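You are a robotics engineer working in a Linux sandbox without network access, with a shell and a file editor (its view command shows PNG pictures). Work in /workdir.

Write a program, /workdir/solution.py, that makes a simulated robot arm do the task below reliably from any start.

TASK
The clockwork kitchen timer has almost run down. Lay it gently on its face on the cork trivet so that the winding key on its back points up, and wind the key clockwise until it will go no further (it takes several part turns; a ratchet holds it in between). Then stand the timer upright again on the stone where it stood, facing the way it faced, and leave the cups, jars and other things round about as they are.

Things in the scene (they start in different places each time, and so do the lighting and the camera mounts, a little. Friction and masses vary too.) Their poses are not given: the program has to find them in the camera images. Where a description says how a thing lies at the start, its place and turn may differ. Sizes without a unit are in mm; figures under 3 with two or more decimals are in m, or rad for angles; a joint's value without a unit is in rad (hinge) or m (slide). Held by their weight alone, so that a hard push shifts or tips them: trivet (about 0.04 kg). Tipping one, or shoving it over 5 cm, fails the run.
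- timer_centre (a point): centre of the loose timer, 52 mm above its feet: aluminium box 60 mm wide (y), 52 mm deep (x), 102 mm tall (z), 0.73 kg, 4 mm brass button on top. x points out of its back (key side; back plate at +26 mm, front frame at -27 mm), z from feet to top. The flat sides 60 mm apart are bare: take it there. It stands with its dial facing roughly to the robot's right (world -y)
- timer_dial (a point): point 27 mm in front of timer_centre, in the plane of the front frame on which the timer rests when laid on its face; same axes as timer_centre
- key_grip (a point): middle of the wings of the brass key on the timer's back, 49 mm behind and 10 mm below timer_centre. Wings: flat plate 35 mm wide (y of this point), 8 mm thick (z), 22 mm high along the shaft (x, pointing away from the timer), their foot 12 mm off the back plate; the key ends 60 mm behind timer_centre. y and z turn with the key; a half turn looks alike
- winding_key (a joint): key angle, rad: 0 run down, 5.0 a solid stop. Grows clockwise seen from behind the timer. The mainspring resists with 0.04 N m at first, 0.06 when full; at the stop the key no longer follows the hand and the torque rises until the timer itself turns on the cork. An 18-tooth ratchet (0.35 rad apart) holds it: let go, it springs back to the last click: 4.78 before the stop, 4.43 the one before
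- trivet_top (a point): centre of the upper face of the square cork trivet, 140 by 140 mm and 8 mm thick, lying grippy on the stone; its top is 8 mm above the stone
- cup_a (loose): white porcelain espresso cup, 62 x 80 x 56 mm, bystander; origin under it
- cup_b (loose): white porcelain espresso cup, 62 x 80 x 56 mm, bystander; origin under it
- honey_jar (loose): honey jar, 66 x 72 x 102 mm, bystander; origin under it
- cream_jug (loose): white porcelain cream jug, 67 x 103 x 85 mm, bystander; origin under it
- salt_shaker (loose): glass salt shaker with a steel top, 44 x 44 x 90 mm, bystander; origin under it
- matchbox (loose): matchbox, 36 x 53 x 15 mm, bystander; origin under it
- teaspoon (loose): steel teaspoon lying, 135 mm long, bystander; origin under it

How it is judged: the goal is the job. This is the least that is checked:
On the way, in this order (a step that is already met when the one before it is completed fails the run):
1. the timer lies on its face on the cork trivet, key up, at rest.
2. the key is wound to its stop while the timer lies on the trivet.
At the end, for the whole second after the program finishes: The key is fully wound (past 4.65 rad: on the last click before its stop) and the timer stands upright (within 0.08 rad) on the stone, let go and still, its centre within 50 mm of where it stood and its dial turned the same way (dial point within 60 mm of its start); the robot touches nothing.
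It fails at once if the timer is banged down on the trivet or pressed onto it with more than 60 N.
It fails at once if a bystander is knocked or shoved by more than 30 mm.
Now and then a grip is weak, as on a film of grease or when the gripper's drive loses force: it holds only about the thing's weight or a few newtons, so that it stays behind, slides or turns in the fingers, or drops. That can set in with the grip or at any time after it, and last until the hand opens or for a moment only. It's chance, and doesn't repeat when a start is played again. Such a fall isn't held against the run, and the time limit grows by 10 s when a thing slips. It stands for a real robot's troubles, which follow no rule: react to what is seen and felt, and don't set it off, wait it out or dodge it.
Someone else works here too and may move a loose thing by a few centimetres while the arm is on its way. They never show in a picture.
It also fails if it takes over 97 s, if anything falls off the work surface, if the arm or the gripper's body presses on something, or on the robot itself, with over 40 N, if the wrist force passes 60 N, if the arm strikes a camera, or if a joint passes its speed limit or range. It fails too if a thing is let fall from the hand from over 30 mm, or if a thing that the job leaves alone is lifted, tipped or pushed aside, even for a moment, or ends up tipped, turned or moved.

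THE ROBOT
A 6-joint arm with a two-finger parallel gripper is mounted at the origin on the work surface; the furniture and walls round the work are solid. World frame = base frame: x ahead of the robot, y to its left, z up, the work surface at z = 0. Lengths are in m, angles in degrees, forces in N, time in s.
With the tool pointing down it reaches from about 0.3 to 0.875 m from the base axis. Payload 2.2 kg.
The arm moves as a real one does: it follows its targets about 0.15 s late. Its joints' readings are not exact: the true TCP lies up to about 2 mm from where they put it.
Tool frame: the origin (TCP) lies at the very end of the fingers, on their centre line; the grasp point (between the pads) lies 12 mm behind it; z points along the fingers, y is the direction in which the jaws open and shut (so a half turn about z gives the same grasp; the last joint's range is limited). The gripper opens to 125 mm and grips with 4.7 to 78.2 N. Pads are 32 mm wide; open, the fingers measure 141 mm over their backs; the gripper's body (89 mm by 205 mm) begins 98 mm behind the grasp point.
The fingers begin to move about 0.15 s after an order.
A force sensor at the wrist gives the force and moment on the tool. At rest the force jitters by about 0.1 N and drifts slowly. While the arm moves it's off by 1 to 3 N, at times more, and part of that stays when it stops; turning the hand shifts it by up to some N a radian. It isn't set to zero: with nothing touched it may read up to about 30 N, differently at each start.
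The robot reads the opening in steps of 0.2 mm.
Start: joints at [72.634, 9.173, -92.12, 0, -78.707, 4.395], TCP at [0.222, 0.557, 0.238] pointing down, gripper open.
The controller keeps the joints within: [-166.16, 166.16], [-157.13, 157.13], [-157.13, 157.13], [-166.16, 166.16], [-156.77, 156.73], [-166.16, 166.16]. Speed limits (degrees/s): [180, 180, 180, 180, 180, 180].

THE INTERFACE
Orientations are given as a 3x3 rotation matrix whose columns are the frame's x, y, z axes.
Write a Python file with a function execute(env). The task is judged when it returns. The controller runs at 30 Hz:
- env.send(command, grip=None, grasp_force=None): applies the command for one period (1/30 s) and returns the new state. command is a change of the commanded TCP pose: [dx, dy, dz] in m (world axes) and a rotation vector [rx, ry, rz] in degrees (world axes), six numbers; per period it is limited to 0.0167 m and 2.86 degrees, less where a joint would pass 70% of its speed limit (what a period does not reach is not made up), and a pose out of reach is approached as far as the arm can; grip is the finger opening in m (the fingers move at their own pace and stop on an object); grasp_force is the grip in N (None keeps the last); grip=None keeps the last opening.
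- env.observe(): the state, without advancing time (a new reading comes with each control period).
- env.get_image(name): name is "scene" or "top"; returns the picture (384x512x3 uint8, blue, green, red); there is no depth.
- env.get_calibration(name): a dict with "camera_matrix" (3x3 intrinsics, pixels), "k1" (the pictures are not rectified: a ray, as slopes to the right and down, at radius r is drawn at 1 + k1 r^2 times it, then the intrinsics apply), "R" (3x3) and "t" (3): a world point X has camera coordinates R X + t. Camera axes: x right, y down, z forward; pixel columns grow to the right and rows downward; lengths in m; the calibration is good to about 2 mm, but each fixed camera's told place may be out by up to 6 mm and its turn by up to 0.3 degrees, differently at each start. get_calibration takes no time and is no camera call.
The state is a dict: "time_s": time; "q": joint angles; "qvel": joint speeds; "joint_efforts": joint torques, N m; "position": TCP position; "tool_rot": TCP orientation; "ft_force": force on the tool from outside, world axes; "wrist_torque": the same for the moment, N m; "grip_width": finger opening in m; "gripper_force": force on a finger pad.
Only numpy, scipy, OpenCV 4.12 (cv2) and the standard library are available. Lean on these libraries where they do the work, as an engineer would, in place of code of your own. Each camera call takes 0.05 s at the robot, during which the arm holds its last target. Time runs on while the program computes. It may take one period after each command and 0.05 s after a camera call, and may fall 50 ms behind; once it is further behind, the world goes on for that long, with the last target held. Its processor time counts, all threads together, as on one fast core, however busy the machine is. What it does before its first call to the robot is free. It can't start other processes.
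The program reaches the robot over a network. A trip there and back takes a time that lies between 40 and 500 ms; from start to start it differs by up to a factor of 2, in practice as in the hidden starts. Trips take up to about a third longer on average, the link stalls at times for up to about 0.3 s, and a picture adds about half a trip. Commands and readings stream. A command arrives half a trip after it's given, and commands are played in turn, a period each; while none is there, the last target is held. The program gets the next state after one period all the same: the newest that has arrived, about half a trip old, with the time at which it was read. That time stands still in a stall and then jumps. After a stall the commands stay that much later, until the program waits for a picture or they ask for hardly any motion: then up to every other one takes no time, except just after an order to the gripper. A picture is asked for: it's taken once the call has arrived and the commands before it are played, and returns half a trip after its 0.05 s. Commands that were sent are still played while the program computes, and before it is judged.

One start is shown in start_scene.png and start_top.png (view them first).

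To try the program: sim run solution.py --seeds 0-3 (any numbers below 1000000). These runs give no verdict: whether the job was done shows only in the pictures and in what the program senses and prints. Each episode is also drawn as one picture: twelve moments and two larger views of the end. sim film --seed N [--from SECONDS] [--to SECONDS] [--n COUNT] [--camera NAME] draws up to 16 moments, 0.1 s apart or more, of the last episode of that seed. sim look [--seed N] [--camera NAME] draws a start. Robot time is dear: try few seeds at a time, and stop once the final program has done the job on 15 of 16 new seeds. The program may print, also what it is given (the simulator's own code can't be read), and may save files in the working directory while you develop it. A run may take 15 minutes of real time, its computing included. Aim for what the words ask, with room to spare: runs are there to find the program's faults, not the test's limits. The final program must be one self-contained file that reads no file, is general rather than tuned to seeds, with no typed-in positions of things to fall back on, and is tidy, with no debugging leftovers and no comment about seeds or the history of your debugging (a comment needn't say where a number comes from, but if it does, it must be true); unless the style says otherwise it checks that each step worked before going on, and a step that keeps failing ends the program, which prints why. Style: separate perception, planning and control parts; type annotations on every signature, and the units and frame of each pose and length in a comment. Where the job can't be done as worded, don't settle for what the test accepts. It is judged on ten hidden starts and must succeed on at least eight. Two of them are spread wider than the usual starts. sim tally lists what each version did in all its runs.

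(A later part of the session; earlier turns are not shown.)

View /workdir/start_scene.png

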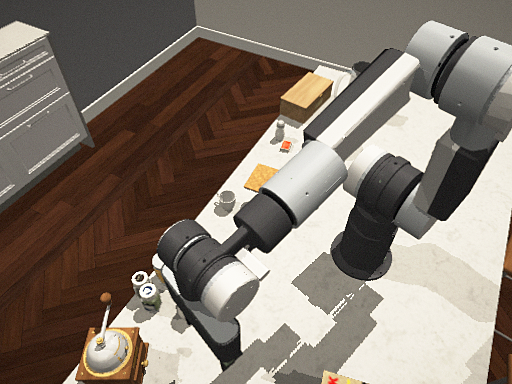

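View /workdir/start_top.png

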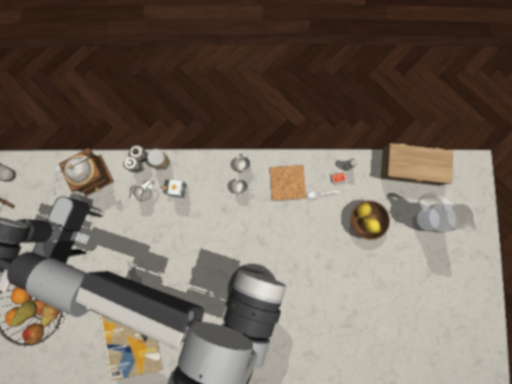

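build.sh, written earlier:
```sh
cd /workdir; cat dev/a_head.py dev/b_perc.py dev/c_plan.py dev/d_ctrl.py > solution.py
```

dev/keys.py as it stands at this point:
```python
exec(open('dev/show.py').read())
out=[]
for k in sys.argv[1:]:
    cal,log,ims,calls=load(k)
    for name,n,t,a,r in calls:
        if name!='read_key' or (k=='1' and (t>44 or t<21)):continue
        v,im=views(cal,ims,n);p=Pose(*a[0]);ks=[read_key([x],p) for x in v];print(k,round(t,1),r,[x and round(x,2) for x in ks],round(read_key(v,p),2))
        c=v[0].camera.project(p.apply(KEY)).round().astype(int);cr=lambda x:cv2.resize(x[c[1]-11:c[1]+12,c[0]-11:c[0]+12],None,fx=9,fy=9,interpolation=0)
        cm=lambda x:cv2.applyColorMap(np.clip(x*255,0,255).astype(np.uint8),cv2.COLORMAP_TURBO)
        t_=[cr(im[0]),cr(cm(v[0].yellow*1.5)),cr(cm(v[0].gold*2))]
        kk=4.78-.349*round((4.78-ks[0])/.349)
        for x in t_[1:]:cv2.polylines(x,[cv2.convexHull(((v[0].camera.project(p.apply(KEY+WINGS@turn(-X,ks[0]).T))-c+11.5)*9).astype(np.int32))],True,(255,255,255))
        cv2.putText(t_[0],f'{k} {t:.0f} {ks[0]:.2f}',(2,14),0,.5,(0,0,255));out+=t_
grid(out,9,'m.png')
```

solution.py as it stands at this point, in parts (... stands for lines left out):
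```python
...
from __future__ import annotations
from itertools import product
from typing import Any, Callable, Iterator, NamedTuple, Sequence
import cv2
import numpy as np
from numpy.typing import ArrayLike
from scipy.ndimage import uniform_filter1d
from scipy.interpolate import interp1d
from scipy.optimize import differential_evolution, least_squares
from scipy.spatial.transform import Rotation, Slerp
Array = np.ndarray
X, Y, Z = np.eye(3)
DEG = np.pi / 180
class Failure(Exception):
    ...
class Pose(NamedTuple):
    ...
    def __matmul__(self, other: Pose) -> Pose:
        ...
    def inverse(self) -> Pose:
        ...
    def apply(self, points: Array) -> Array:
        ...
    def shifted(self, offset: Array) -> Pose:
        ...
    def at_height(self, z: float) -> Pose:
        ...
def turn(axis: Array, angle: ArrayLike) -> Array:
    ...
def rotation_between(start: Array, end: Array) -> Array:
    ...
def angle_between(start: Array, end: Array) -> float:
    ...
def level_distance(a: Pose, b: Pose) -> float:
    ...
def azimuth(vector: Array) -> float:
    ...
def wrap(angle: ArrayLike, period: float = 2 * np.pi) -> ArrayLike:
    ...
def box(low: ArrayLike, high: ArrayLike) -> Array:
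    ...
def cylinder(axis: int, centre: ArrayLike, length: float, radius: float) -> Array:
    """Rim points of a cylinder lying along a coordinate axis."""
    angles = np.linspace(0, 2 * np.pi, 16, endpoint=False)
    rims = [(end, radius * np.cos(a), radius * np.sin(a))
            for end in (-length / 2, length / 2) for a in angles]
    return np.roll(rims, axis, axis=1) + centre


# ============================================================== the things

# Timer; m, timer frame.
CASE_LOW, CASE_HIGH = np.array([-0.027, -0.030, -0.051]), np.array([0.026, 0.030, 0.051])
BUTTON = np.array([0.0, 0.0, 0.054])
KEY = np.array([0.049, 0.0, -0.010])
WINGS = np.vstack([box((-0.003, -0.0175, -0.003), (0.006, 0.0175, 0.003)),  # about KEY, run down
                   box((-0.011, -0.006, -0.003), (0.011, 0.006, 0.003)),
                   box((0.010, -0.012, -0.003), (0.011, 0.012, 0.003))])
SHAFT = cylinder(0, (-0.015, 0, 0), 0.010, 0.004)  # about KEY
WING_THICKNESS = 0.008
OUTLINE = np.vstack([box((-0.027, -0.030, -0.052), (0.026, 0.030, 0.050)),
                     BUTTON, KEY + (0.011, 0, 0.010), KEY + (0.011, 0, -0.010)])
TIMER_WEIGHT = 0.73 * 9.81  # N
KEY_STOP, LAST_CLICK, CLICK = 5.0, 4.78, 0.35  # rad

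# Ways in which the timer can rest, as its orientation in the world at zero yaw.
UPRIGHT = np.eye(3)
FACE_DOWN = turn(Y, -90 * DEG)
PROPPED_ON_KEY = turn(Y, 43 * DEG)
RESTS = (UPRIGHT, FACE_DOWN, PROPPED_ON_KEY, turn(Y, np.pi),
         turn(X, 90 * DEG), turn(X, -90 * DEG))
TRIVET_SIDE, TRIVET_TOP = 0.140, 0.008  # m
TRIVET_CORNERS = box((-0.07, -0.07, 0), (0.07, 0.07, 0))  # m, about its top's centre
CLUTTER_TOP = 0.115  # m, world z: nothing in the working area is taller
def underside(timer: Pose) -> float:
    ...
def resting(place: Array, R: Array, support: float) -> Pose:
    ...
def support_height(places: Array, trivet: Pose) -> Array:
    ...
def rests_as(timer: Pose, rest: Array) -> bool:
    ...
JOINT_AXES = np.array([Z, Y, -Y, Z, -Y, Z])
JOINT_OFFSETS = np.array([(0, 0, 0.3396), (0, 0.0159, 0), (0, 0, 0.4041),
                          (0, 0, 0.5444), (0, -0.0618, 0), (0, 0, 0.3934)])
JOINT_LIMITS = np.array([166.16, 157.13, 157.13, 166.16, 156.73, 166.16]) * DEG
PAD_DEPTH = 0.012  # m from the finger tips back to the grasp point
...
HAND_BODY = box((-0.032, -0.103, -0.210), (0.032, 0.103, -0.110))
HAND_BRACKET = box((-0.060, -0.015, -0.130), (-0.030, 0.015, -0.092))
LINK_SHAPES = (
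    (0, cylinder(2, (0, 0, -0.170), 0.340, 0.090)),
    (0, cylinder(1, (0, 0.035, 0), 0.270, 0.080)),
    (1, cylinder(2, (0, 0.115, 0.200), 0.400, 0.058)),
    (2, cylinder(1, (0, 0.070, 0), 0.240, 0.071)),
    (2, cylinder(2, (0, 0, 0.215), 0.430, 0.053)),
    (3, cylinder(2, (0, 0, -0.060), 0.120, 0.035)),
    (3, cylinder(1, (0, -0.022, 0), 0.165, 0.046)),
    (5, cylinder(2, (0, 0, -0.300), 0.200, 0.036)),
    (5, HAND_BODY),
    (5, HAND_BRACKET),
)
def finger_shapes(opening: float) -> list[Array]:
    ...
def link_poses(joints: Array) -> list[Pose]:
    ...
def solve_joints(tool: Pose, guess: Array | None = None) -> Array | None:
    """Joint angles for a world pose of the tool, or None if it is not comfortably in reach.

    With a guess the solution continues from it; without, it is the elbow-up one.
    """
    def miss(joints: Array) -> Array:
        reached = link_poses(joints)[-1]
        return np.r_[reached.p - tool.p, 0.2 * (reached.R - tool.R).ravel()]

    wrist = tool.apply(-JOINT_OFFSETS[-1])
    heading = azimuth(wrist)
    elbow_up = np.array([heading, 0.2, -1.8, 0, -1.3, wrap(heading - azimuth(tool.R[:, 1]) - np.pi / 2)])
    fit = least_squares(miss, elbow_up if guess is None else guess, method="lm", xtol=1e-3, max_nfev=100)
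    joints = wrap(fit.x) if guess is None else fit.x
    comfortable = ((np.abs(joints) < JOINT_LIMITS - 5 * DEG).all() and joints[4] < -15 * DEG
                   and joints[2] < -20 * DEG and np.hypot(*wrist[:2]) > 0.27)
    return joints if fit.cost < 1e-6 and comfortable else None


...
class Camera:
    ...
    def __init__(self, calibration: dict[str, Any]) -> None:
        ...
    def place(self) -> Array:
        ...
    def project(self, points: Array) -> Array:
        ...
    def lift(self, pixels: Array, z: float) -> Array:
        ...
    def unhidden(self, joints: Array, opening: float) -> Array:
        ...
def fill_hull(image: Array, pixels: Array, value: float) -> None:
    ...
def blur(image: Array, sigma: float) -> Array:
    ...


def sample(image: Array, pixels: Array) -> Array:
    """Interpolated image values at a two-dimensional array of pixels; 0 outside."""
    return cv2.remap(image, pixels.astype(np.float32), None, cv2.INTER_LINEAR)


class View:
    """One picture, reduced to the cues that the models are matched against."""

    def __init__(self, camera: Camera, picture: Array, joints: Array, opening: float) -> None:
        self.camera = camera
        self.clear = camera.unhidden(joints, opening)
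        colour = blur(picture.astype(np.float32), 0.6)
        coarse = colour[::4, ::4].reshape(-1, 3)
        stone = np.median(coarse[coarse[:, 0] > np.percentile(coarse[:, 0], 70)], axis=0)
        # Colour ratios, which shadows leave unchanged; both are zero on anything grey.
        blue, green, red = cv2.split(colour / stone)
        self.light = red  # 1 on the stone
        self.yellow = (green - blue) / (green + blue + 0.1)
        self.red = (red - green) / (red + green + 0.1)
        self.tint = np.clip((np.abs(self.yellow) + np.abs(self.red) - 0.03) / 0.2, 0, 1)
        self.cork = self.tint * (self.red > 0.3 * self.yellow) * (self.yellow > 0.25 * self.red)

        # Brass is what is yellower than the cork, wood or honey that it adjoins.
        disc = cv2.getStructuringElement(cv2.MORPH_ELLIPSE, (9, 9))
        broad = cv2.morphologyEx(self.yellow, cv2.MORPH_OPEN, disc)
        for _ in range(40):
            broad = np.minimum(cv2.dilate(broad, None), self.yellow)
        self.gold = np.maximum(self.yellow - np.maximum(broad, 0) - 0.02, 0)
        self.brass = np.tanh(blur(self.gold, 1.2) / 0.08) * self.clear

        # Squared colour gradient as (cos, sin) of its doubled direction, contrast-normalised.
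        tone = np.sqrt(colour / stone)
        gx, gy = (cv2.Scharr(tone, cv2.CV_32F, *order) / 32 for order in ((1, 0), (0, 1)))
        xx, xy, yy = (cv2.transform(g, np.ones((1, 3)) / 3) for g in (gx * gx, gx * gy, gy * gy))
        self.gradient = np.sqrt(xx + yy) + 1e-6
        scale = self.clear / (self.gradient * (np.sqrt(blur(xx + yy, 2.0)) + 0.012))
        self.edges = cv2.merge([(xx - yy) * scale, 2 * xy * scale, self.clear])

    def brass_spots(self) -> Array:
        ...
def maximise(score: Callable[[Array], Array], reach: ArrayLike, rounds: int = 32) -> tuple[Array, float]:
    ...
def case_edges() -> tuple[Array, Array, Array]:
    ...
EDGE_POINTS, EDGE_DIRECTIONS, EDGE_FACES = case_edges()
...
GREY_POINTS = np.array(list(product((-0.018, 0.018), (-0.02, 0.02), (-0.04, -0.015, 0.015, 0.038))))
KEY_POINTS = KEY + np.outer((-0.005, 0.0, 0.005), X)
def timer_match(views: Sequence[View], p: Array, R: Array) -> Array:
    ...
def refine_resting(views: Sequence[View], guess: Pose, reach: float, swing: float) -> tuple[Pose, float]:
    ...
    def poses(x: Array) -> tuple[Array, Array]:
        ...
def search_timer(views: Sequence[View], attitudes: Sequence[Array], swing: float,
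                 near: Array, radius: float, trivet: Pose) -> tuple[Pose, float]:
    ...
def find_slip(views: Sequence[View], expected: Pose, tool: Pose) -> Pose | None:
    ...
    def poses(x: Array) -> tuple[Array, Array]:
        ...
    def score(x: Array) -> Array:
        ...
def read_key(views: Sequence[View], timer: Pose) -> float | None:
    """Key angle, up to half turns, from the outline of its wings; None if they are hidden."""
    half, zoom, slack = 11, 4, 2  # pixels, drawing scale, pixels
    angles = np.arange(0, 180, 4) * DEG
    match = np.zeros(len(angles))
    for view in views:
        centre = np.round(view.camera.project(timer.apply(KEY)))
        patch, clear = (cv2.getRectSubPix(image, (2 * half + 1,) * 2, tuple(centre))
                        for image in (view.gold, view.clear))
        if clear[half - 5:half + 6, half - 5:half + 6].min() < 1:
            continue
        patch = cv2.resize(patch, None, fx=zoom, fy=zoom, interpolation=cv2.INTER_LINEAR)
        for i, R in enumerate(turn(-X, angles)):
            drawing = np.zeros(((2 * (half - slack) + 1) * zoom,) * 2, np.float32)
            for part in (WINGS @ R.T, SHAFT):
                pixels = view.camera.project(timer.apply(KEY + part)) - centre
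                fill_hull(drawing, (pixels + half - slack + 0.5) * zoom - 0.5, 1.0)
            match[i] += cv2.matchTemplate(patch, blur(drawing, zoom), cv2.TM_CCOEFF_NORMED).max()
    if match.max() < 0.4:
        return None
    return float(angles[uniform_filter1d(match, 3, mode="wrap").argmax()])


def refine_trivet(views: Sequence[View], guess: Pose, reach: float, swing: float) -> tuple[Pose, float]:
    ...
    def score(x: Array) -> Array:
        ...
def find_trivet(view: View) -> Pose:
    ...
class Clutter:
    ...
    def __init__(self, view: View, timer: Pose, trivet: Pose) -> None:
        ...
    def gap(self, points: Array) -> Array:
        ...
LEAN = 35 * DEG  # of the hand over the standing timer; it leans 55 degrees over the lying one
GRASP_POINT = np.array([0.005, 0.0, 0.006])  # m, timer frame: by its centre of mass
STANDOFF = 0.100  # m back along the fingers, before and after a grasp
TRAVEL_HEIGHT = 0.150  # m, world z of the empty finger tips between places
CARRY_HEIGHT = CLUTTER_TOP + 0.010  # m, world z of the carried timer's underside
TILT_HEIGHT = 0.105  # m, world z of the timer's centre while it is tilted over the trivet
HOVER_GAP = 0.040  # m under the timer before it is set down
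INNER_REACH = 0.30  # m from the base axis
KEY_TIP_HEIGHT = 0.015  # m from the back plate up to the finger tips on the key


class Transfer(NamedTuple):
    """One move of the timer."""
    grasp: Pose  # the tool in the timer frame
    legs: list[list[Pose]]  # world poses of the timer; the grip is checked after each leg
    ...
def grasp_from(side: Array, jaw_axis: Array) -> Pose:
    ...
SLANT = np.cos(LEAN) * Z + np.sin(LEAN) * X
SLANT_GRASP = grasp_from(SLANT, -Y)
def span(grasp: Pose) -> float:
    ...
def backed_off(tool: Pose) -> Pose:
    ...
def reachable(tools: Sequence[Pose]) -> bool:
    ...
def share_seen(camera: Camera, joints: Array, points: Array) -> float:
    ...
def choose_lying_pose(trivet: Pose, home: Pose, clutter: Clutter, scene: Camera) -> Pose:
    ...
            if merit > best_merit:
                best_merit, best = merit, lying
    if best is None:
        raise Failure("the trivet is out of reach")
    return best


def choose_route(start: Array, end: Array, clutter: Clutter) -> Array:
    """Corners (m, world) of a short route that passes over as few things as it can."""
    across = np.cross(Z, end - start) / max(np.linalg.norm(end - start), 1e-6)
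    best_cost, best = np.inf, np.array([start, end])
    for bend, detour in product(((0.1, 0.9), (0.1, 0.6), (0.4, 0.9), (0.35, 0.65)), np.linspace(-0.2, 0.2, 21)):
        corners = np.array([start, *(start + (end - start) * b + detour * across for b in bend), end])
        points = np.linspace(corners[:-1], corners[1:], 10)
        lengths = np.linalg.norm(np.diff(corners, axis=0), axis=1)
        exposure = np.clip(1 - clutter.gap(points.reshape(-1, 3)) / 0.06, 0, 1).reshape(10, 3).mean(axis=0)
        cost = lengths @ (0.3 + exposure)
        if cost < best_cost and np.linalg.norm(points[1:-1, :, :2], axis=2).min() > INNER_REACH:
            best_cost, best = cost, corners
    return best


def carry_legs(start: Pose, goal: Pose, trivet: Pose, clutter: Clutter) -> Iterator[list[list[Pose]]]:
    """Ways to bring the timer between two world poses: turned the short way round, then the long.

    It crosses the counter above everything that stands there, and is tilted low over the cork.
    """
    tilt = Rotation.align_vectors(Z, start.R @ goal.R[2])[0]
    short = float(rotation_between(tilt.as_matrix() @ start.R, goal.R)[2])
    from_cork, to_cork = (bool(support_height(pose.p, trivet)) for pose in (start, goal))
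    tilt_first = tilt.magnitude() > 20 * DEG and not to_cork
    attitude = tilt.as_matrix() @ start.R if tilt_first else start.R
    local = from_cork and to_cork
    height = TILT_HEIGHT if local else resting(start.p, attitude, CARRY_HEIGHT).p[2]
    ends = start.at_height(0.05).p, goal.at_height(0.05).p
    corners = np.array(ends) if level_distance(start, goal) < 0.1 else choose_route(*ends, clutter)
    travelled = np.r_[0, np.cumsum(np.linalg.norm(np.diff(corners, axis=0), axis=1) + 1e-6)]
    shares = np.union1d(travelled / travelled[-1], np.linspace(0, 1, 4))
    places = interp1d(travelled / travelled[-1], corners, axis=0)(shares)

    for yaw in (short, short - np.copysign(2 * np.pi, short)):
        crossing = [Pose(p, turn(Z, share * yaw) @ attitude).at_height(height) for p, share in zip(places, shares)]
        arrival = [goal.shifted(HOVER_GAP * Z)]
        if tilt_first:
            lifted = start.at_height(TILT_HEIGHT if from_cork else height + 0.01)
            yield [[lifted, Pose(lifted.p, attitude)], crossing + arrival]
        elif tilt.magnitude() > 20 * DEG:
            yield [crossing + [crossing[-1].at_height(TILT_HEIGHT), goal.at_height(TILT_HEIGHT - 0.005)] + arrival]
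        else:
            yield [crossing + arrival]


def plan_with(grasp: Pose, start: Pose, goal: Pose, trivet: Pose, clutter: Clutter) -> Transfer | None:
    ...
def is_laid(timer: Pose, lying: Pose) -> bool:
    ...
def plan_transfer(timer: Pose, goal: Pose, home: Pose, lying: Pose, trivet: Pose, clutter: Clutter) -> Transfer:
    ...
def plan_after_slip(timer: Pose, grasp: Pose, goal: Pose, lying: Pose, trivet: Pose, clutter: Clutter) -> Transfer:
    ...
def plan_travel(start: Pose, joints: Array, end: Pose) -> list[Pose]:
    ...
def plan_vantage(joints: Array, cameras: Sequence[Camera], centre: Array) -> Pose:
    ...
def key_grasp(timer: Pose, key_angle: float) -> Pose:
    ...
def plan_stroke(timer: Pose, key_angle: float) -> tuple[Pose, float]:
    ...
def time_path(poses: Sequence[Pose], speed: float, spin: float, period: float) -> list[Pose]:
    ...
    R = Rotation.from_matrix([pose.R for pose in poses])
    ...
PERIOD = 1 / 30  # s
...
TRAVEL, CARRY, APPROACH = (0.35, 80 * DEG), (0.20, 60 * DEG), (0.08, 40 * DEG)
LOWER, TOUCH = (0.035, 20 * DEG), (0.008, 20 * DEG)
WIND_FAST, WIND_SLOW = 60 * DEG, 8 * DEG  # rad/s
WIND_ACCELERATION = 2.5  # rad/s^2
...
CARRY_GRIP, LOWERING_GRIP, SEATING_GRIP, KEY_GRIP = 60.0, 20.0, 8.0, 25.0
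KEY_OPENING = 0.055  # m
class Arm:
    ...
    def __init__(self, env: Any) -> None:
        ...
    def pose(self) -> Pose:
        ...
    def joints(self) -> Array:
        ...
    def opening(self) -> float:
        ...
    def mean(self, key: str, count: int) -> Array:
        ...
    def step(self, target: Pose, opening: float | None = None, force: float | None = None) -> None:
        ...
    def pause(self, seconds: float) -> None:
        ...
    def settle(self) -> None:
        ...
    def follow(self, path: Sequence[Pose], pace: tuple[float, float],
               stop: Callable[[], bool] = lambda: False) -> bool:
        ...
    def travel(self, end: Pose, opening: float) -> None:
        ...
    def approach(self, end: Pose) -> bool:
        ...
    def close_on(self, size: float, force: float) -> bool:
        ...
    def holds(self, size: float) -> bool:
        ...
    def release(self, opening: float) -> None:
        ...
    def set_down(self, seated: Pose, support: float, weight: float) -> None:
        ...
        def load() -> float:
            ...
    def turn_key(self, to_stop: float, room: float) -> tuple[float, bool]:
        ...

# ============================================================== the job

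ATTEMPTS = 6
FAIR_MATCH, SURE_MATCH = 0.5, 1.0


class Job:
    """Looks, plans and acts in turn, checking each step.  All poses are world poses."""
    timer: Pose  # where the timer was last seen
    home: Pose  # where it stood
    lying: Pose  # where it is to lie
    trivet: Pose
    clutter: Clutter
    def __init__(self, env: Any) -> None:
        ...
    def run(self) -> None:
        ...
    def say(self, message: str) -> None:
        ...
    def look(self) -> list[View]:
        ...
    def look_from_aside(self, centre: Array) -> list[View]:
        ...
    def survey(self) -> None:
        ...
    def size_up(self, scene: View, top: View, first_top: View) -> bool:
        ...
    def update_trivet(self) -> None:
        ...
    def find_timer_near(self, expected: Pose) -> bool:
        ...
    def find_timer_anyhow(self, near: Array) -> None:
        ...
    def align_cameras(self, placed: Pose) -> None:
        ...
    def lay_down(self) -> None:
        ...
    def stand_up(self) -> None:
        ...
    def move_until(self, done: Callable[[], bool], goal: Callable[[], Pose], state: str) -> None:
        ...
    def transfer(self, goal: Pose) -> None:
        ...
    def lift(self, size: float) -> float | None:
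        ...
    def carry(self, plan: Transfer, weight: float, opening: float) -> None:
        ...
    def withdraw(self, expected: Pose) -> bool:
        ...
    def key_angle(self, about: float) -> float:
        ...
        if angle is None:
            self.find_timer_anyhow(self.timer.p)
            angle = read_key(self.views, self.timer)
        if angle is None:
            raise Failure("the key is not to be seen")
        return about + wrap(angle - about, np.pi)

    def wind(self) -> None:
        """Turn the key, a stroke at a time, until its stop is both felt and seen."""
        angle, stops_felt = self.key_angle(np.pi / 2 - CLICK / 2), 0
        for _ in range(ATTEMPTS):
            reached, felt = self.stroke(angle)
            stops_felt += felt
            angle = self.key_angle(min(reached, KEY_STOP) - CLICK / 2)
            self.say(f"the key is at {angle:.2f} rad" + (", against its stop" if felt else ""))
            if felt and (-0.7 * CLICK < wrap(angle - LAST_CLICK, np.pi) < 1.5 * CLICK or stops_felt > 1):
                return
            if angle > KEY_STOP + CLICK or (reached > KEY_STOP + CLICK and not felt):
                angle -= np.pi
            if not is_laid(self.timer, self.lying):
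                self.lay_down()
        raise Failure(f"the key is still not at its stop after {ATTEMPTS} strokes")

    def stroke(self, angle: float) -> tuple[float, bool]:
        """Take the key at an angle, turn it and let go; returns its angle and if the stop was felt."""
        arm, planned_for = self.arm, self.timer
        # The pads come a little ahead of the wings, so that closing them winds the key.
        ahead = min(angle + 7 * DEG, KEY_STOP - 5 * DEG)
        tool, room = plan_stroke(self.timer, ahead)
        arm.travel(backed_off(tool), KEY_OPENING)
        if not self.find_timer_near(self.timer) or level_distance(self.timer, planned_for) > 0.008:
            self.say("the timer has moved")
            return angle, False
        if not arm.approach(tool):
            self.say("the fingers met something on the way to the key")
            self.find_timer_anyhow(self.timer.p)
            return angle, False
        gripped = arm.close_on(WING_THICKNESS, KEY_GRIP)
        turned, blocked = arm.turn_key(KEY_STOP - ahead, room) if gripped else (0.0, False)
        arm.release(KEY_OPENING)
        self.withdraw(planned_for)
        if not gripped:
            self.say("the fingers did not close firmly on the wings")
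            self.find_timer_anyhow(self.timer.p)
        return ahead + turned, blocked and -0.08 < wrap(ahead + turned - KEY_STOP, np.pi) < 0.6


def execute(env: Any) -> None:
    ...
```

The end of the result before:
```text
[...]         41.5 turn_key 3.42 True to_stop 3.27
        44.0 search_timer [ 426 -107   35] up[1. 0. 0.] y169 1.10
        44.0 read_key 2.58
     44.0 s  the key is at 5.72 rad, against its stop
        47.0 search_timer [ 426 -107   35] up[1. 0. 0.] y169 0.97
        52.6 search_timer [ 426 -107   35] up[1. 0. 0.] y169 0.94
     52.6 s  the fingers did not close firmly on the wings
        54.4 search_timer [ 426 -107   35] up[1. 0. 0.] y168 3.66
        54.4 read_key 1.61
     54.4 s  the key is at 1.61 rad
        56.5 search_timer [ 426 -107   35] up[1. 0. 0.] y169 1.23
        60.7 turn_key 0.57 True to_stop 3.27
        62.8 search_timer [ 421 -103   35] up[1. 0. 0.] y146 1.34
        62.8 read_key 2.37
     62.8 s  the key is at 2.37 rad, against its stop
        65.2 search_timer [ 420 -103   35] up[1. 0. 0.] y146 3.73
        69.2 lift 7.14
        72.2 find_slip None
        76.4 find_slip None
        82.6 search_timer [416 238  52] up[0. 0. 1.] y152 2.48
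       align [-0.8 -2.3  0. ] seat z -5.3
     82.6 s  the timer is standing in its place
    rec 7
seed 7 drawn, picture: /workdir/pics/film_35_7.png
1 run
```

```bash
cd /workdir; python3 dev/keys.py 7; sim film --seed 6 --from 17.2 --to 18.8 --n 9 --camera scene
```

View /workdir/m.png

View /workdir/pics/part_2_6.png

```text
7 31.5 1.6057029118347832 [1.61, None] 1.61
7 44.0 2.5830872929516078 [2.58, None] 2.58
7 54.4 1.6057029118347832 [1.54, 1.61] 1.61
7 62.8 2.3736477827122884 [2.37, None] 2.37
picture: /workdir/pics/part_2_6.png
```

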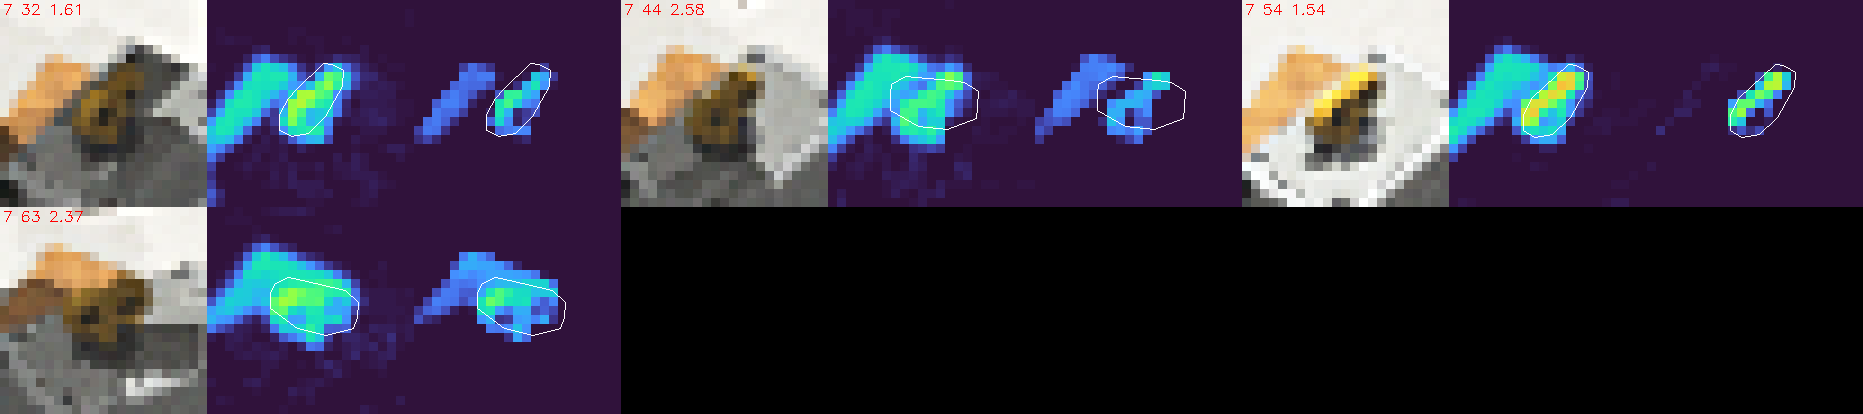

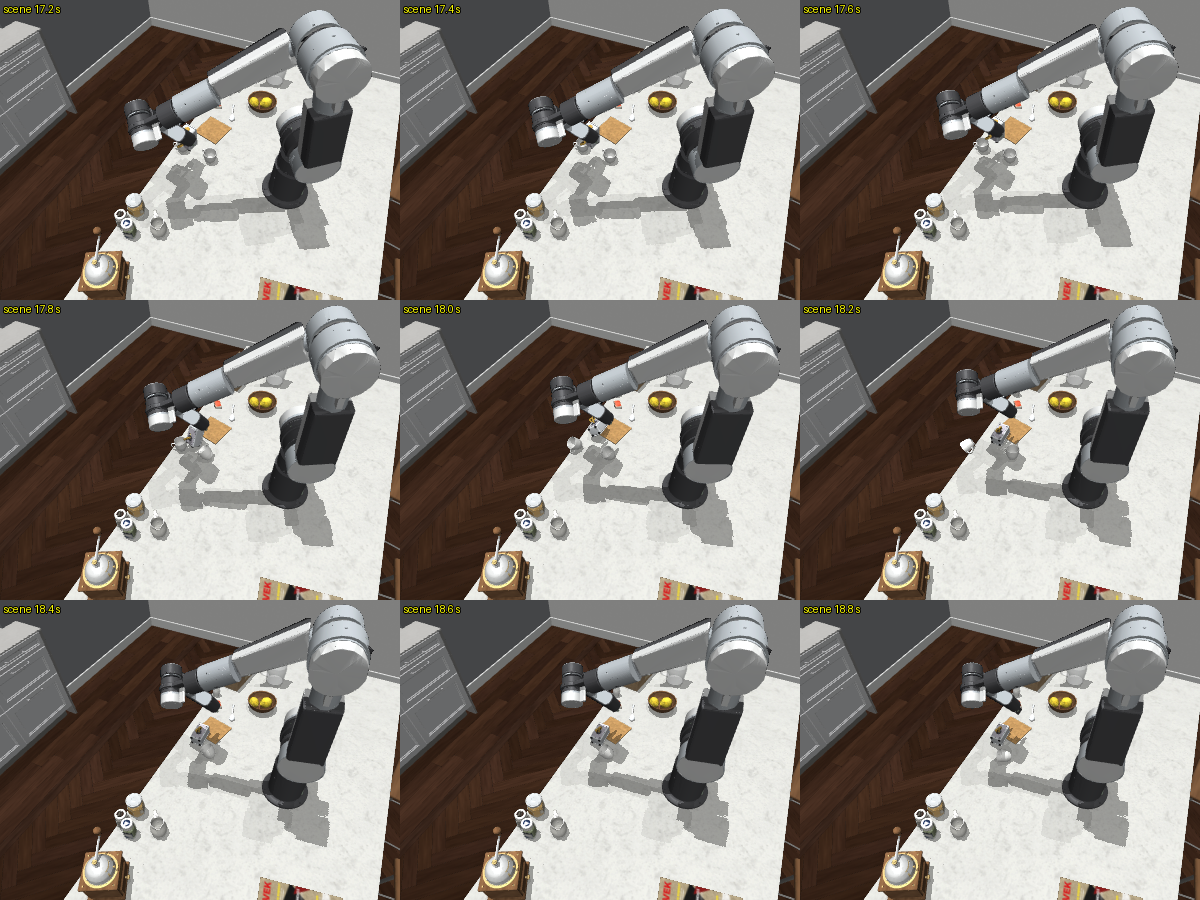

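```bash
cd /workdir; python3 - <<'E'
exec(open('dev/ed.py').read())
edit(A,'''    comfortable = ((np.abs(joints) < JOINT_LIMITS - 5 * DEG).all() and joints[4] < -15 * DEG
                   and joints[2] < -20 * DEG and np.hypot(*wrist[:2]) > 0.27)
    return joints if fit.cost < 1e-6 and comfortable else None''','''    within_range = (np.abs(joints) < JOINT_LIMITS - 5 * DEG).all()
    bent = joints[2] < -20 * DEG and joints[4] < -15 * DEG
    clear_of_base = (np.linalg.norm(wrist[:2]) > 0.27
                     and np.linalg.norm(tool.apply(HAND_BODY)[:, :2], axis=1).min() > 0.17)
    return joints if fit.cost < 1e-6 and within_range and bent and clear_of_base else None''')
edit(B,'''        broad = cv2.morphologyEx(self.yellow, cv2.MORPH_OPEN, disc)
        for _ in range(40):
            broad = np.minimum(cv2.dilate(broad, None), self.yellow)
        self.gold = np.maximum(self.yellow - np.maximum(broad, 0) - 0.02, 0)
        self.brass = np.tanh(blur(self.gold, 1.2) / 0.08) * self.clear
''','''        gold = above_flood(self.yellow, cv2.morphologyEx(self.yellow, cv2.MORPH_OPEN, disc))
        self.brass = np.tanh(blur(gold, 1.2) / 0.08) * self.clear
''',"class View:",'''def above_flood(image: Array, seeds: Array) -> Array:
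    """What stands out of an image once the seeds' levels have spread through what they adjoin."""
    for _ in range(40):
        seeds = np.minimum(cv2.dilate(seeds, None), image)
    return np.maximum(image - np.maximum(seeds, 0) - 0.02, 0)


class View:''',"for image in (view.gold, view.clear))","for image in (view.yellow, view.clear))",
'''        patch = cv2.resize(patch, None,''','''        swept = np.zeros_like(patch)
        fill_hull(swept, view.camera.project(timer.apply(KEY + KEY_SWEEP)) - centre + half, 1.0)
        patch = above_flood(patch, patch * (1 - cv2.dilate(swept, None)))
        patch = cv2.resize(patch, None,''')
edit(A,"SHAFT = cylinder(0, (-0.015, 0, 0), 0.010, 0.004)  # about KEY","SHAFT = cylinder(0, (-0.015, 0, 0), 0.010, 0.004)  # about KEY\nKEY_SWEEP = cylinder(0, (-0.003, 0, 0), 0.028, 0.019)  # about KEY: the key at any angle")
edit(C,"INNER_REACH = 0.30  # m from the base axis\n","INNER_REACHES = (0.26, 0.30, 0.36)  # m: how near the base axis a route may pass, tried in turn\n",
"def choose_route(start: Array, end: Array, clutter: Clutter)","def choose_route(start: Array, end: Array, inner_reach: float, clutter: Clutter)",
"min() > INNER_REACH:","min() > inner_reach:","/ 0.06, 0, 1)","/ 0.07, 0, 1)","(0.3 + exposure)","(0.15 + exposure ** 2)",
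"np.linspace(-0.2, 0.2, 21)","np.linspace(-0.24, 0.24, 25)","((0.1, 0.9), (0.1, 0.6), (0.4, 0.9), (0.35, 0.65))","((0.0, 0.85), (0.0, 0.6), (0.15, 1.0), (0.4, 1.0), (0.15, 0.85), (0.35, 0.65))")
between(C,"    ends = start.at_height","        crossing = [",'''    ends = start.at_height(0.05).p, goal.at_height(0.05).p

    for yaw, inner_reach in product((short, short - np.copysign(2 * np.pi, short)), INNER_REACHES):
        nearby = level_distance(start, goal) < 0.1
        corners = np.array(ends) if nearby else choose_route(*ends, inner_reach, clutter)
        travelled = np.r_[0, np.cumsum(np.linalg.norm(np.diff(corners, axis=0), axis=1) + 1e-6)]
        shares = np.union1d(travelled / travelled[-1], np.linspace(0, 1, 6))
        places = interp1d(travelled / travelled[-1], corners, axis=0)(shares)
''')
between(D,"    def wind(self)","    def stroke",'''    def wind(self) -> None:
        """Turn the key, a stroke at a time, until its stop is both felt and seen."""
        angle, stops_felt = self.key_angle(np.pi / 2 - CLICK / 2), 0
        for _ in range(ATTEMPTS):
            reached, felt = self.stroke(angle)
            stops_felt += felt
            if felt:
                reached = KEY_STOP
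            elif reached > KEY_STOP + CLICK:  # no stop there: it was half a turn less wound
                reached -= np.pi
            angle = self.key_angle(reached - CLICK / 2)
            if not (felt and looks_wound(angle)):
                self.find_timer_anyhow(self.timer.p)
                angle = self.key_angle(reached - CLICK / 2)
            self.say(f"the key reads {angle:.2f} rad" + (", and its stop was felt" if felt else ""))
            if felt and (looks_wound(angle) or stops_felt > 1):
                return
            if not is_laid(self.timer, self.lying):
                self.lay_down()
        raise Failure(f"the key is still not at its stop after {ATTEMPTS} strokes")

''')
edit(D,'''        if not gripped:
            self.say("the fingers did not close firmly on the wings")
            self.find_timer_anyhow(self.timer.p)
''','''        if not gripped:
            self.say("the fingers did not close firmly on the wings")
''','''way to the key")
            self.find_timer_anyhow(self.timer.p)
''','''way to the key")
''',"class Job:",'''def looks_wound(key_angle: float) -> bool:
    """Whether a reading of the key's angle puts it on the last click, not on one before."""
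    return -0.7 * CLICK < key_angle - LAST_CLICK < 1.5 * CLICK


class Job:''')
edit('dev/keys.py',"cr(cm(v[0].gold*2))","cr(cm(v[0].brass))")
E
sh dev/build.sh; python3 dev/keys.py 0 1 2 3 4 5 6 7;python3 dev/t3.py | cut -d']' -f3- | cut -c1-100 | tail -8
```

View /workdir/m.png

```text
0 21.3 1.6057029118347832 [1.61, 1.61] 1.61
0 34.4 1.53588974175501 [1.47, None] 1.47
1 31.4 0.5585053606381855 [0.56, None] 0.56
1 43.3 2.5132741228718345 [1.47, None] 1.47
2 20.3 1.8151424220741028 [1.82, None] 1.82
2 33.2 1.4660765716752369 [1.47, None] 1.47
3 21.3 1.2566370614359172 [1.26, 1.26] 1.26
3 34.8 1.6057029118347832 [1.61, None] 1.61
4 20.0 1.6057029118347832 [1.61, 1.68] 1.61
4 31.5 1.2566370614359172 [1.26, None] 1.26
4 43.5 1.53588974175501 [1.54, None] 1.54
5 21.7 1.9547687622336491 [2.02, 2.02] 2.02
5 34.8 1.8849555921538759 [1.75, None] 1.75
5 45.8 1.8151424220741028 [1.61, None] 1.61
6 37.4 2.0245819323134224 [1.95, None] 1.95
6 49.6 1.6755160819145565 [1.61, None] 1.61
7 31.5 1.6057029118347832 [1.61, None] 1.61
7 44.0 2.5830872929516078 [1.61, None] 1.61
7 54.4 1.6057029118347832 [1.54, 1.61] 1.61
7 62.8 2.3736477827122884 [1.33, None] 1.33
 lean -100 [ -46.   30. -107.   42.  -84. -147.] -1.0 -1.0 2 seen [0.2, 1.0, 0.75, 0.09, 1.0, 0.48] 
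 lean -151 [ -79.   18. -126.   55.  -72. -143.] -1.0 -1.0 2 seen [0.91, 1.0, 0.65, 0.82, 1.0, 1.0] 
 lean -92 [ -47.   38.  -96.   36.  -91. -149.] -1.0 -1.0 2 seen [0.0, 1.0, 0.79, 0.14, 1.0, 0.49] [
 lean -104 [ -47.   30. -107.   44.  -83. -145.] -1.0 -1.0 2 seen [0.09, 1.0, 0.75, 0.64, 1.0, 0.83]
 lean -107 [ -52.   39.  -92.   42.  -88. -143.] -1.0 -1.0 2 seen [0.83, 1.0, 0.74, 0.34, 1.0, 0.75]
 lean -103 [ -50.   38.  -95.   41.  -88. -144.] -1.0 -1.0 2 seen [0.0, 1.0, 0.74, 0.46, 1.0, 0.78] 
 lean -95 [ -48.   47.  -80.   37.  -96. -144.] -1.0 -1.0 2 seen [0.42, 1.0, 0.76, 0.11, 1.0, 0.48] 
 lean -108 [ -55.   42.  -89.   41.  -90. -143.] -1.0 -1.0 2 seen [0.65, 1.0, 0.74, 0.45, 1.0, 0.88]
```

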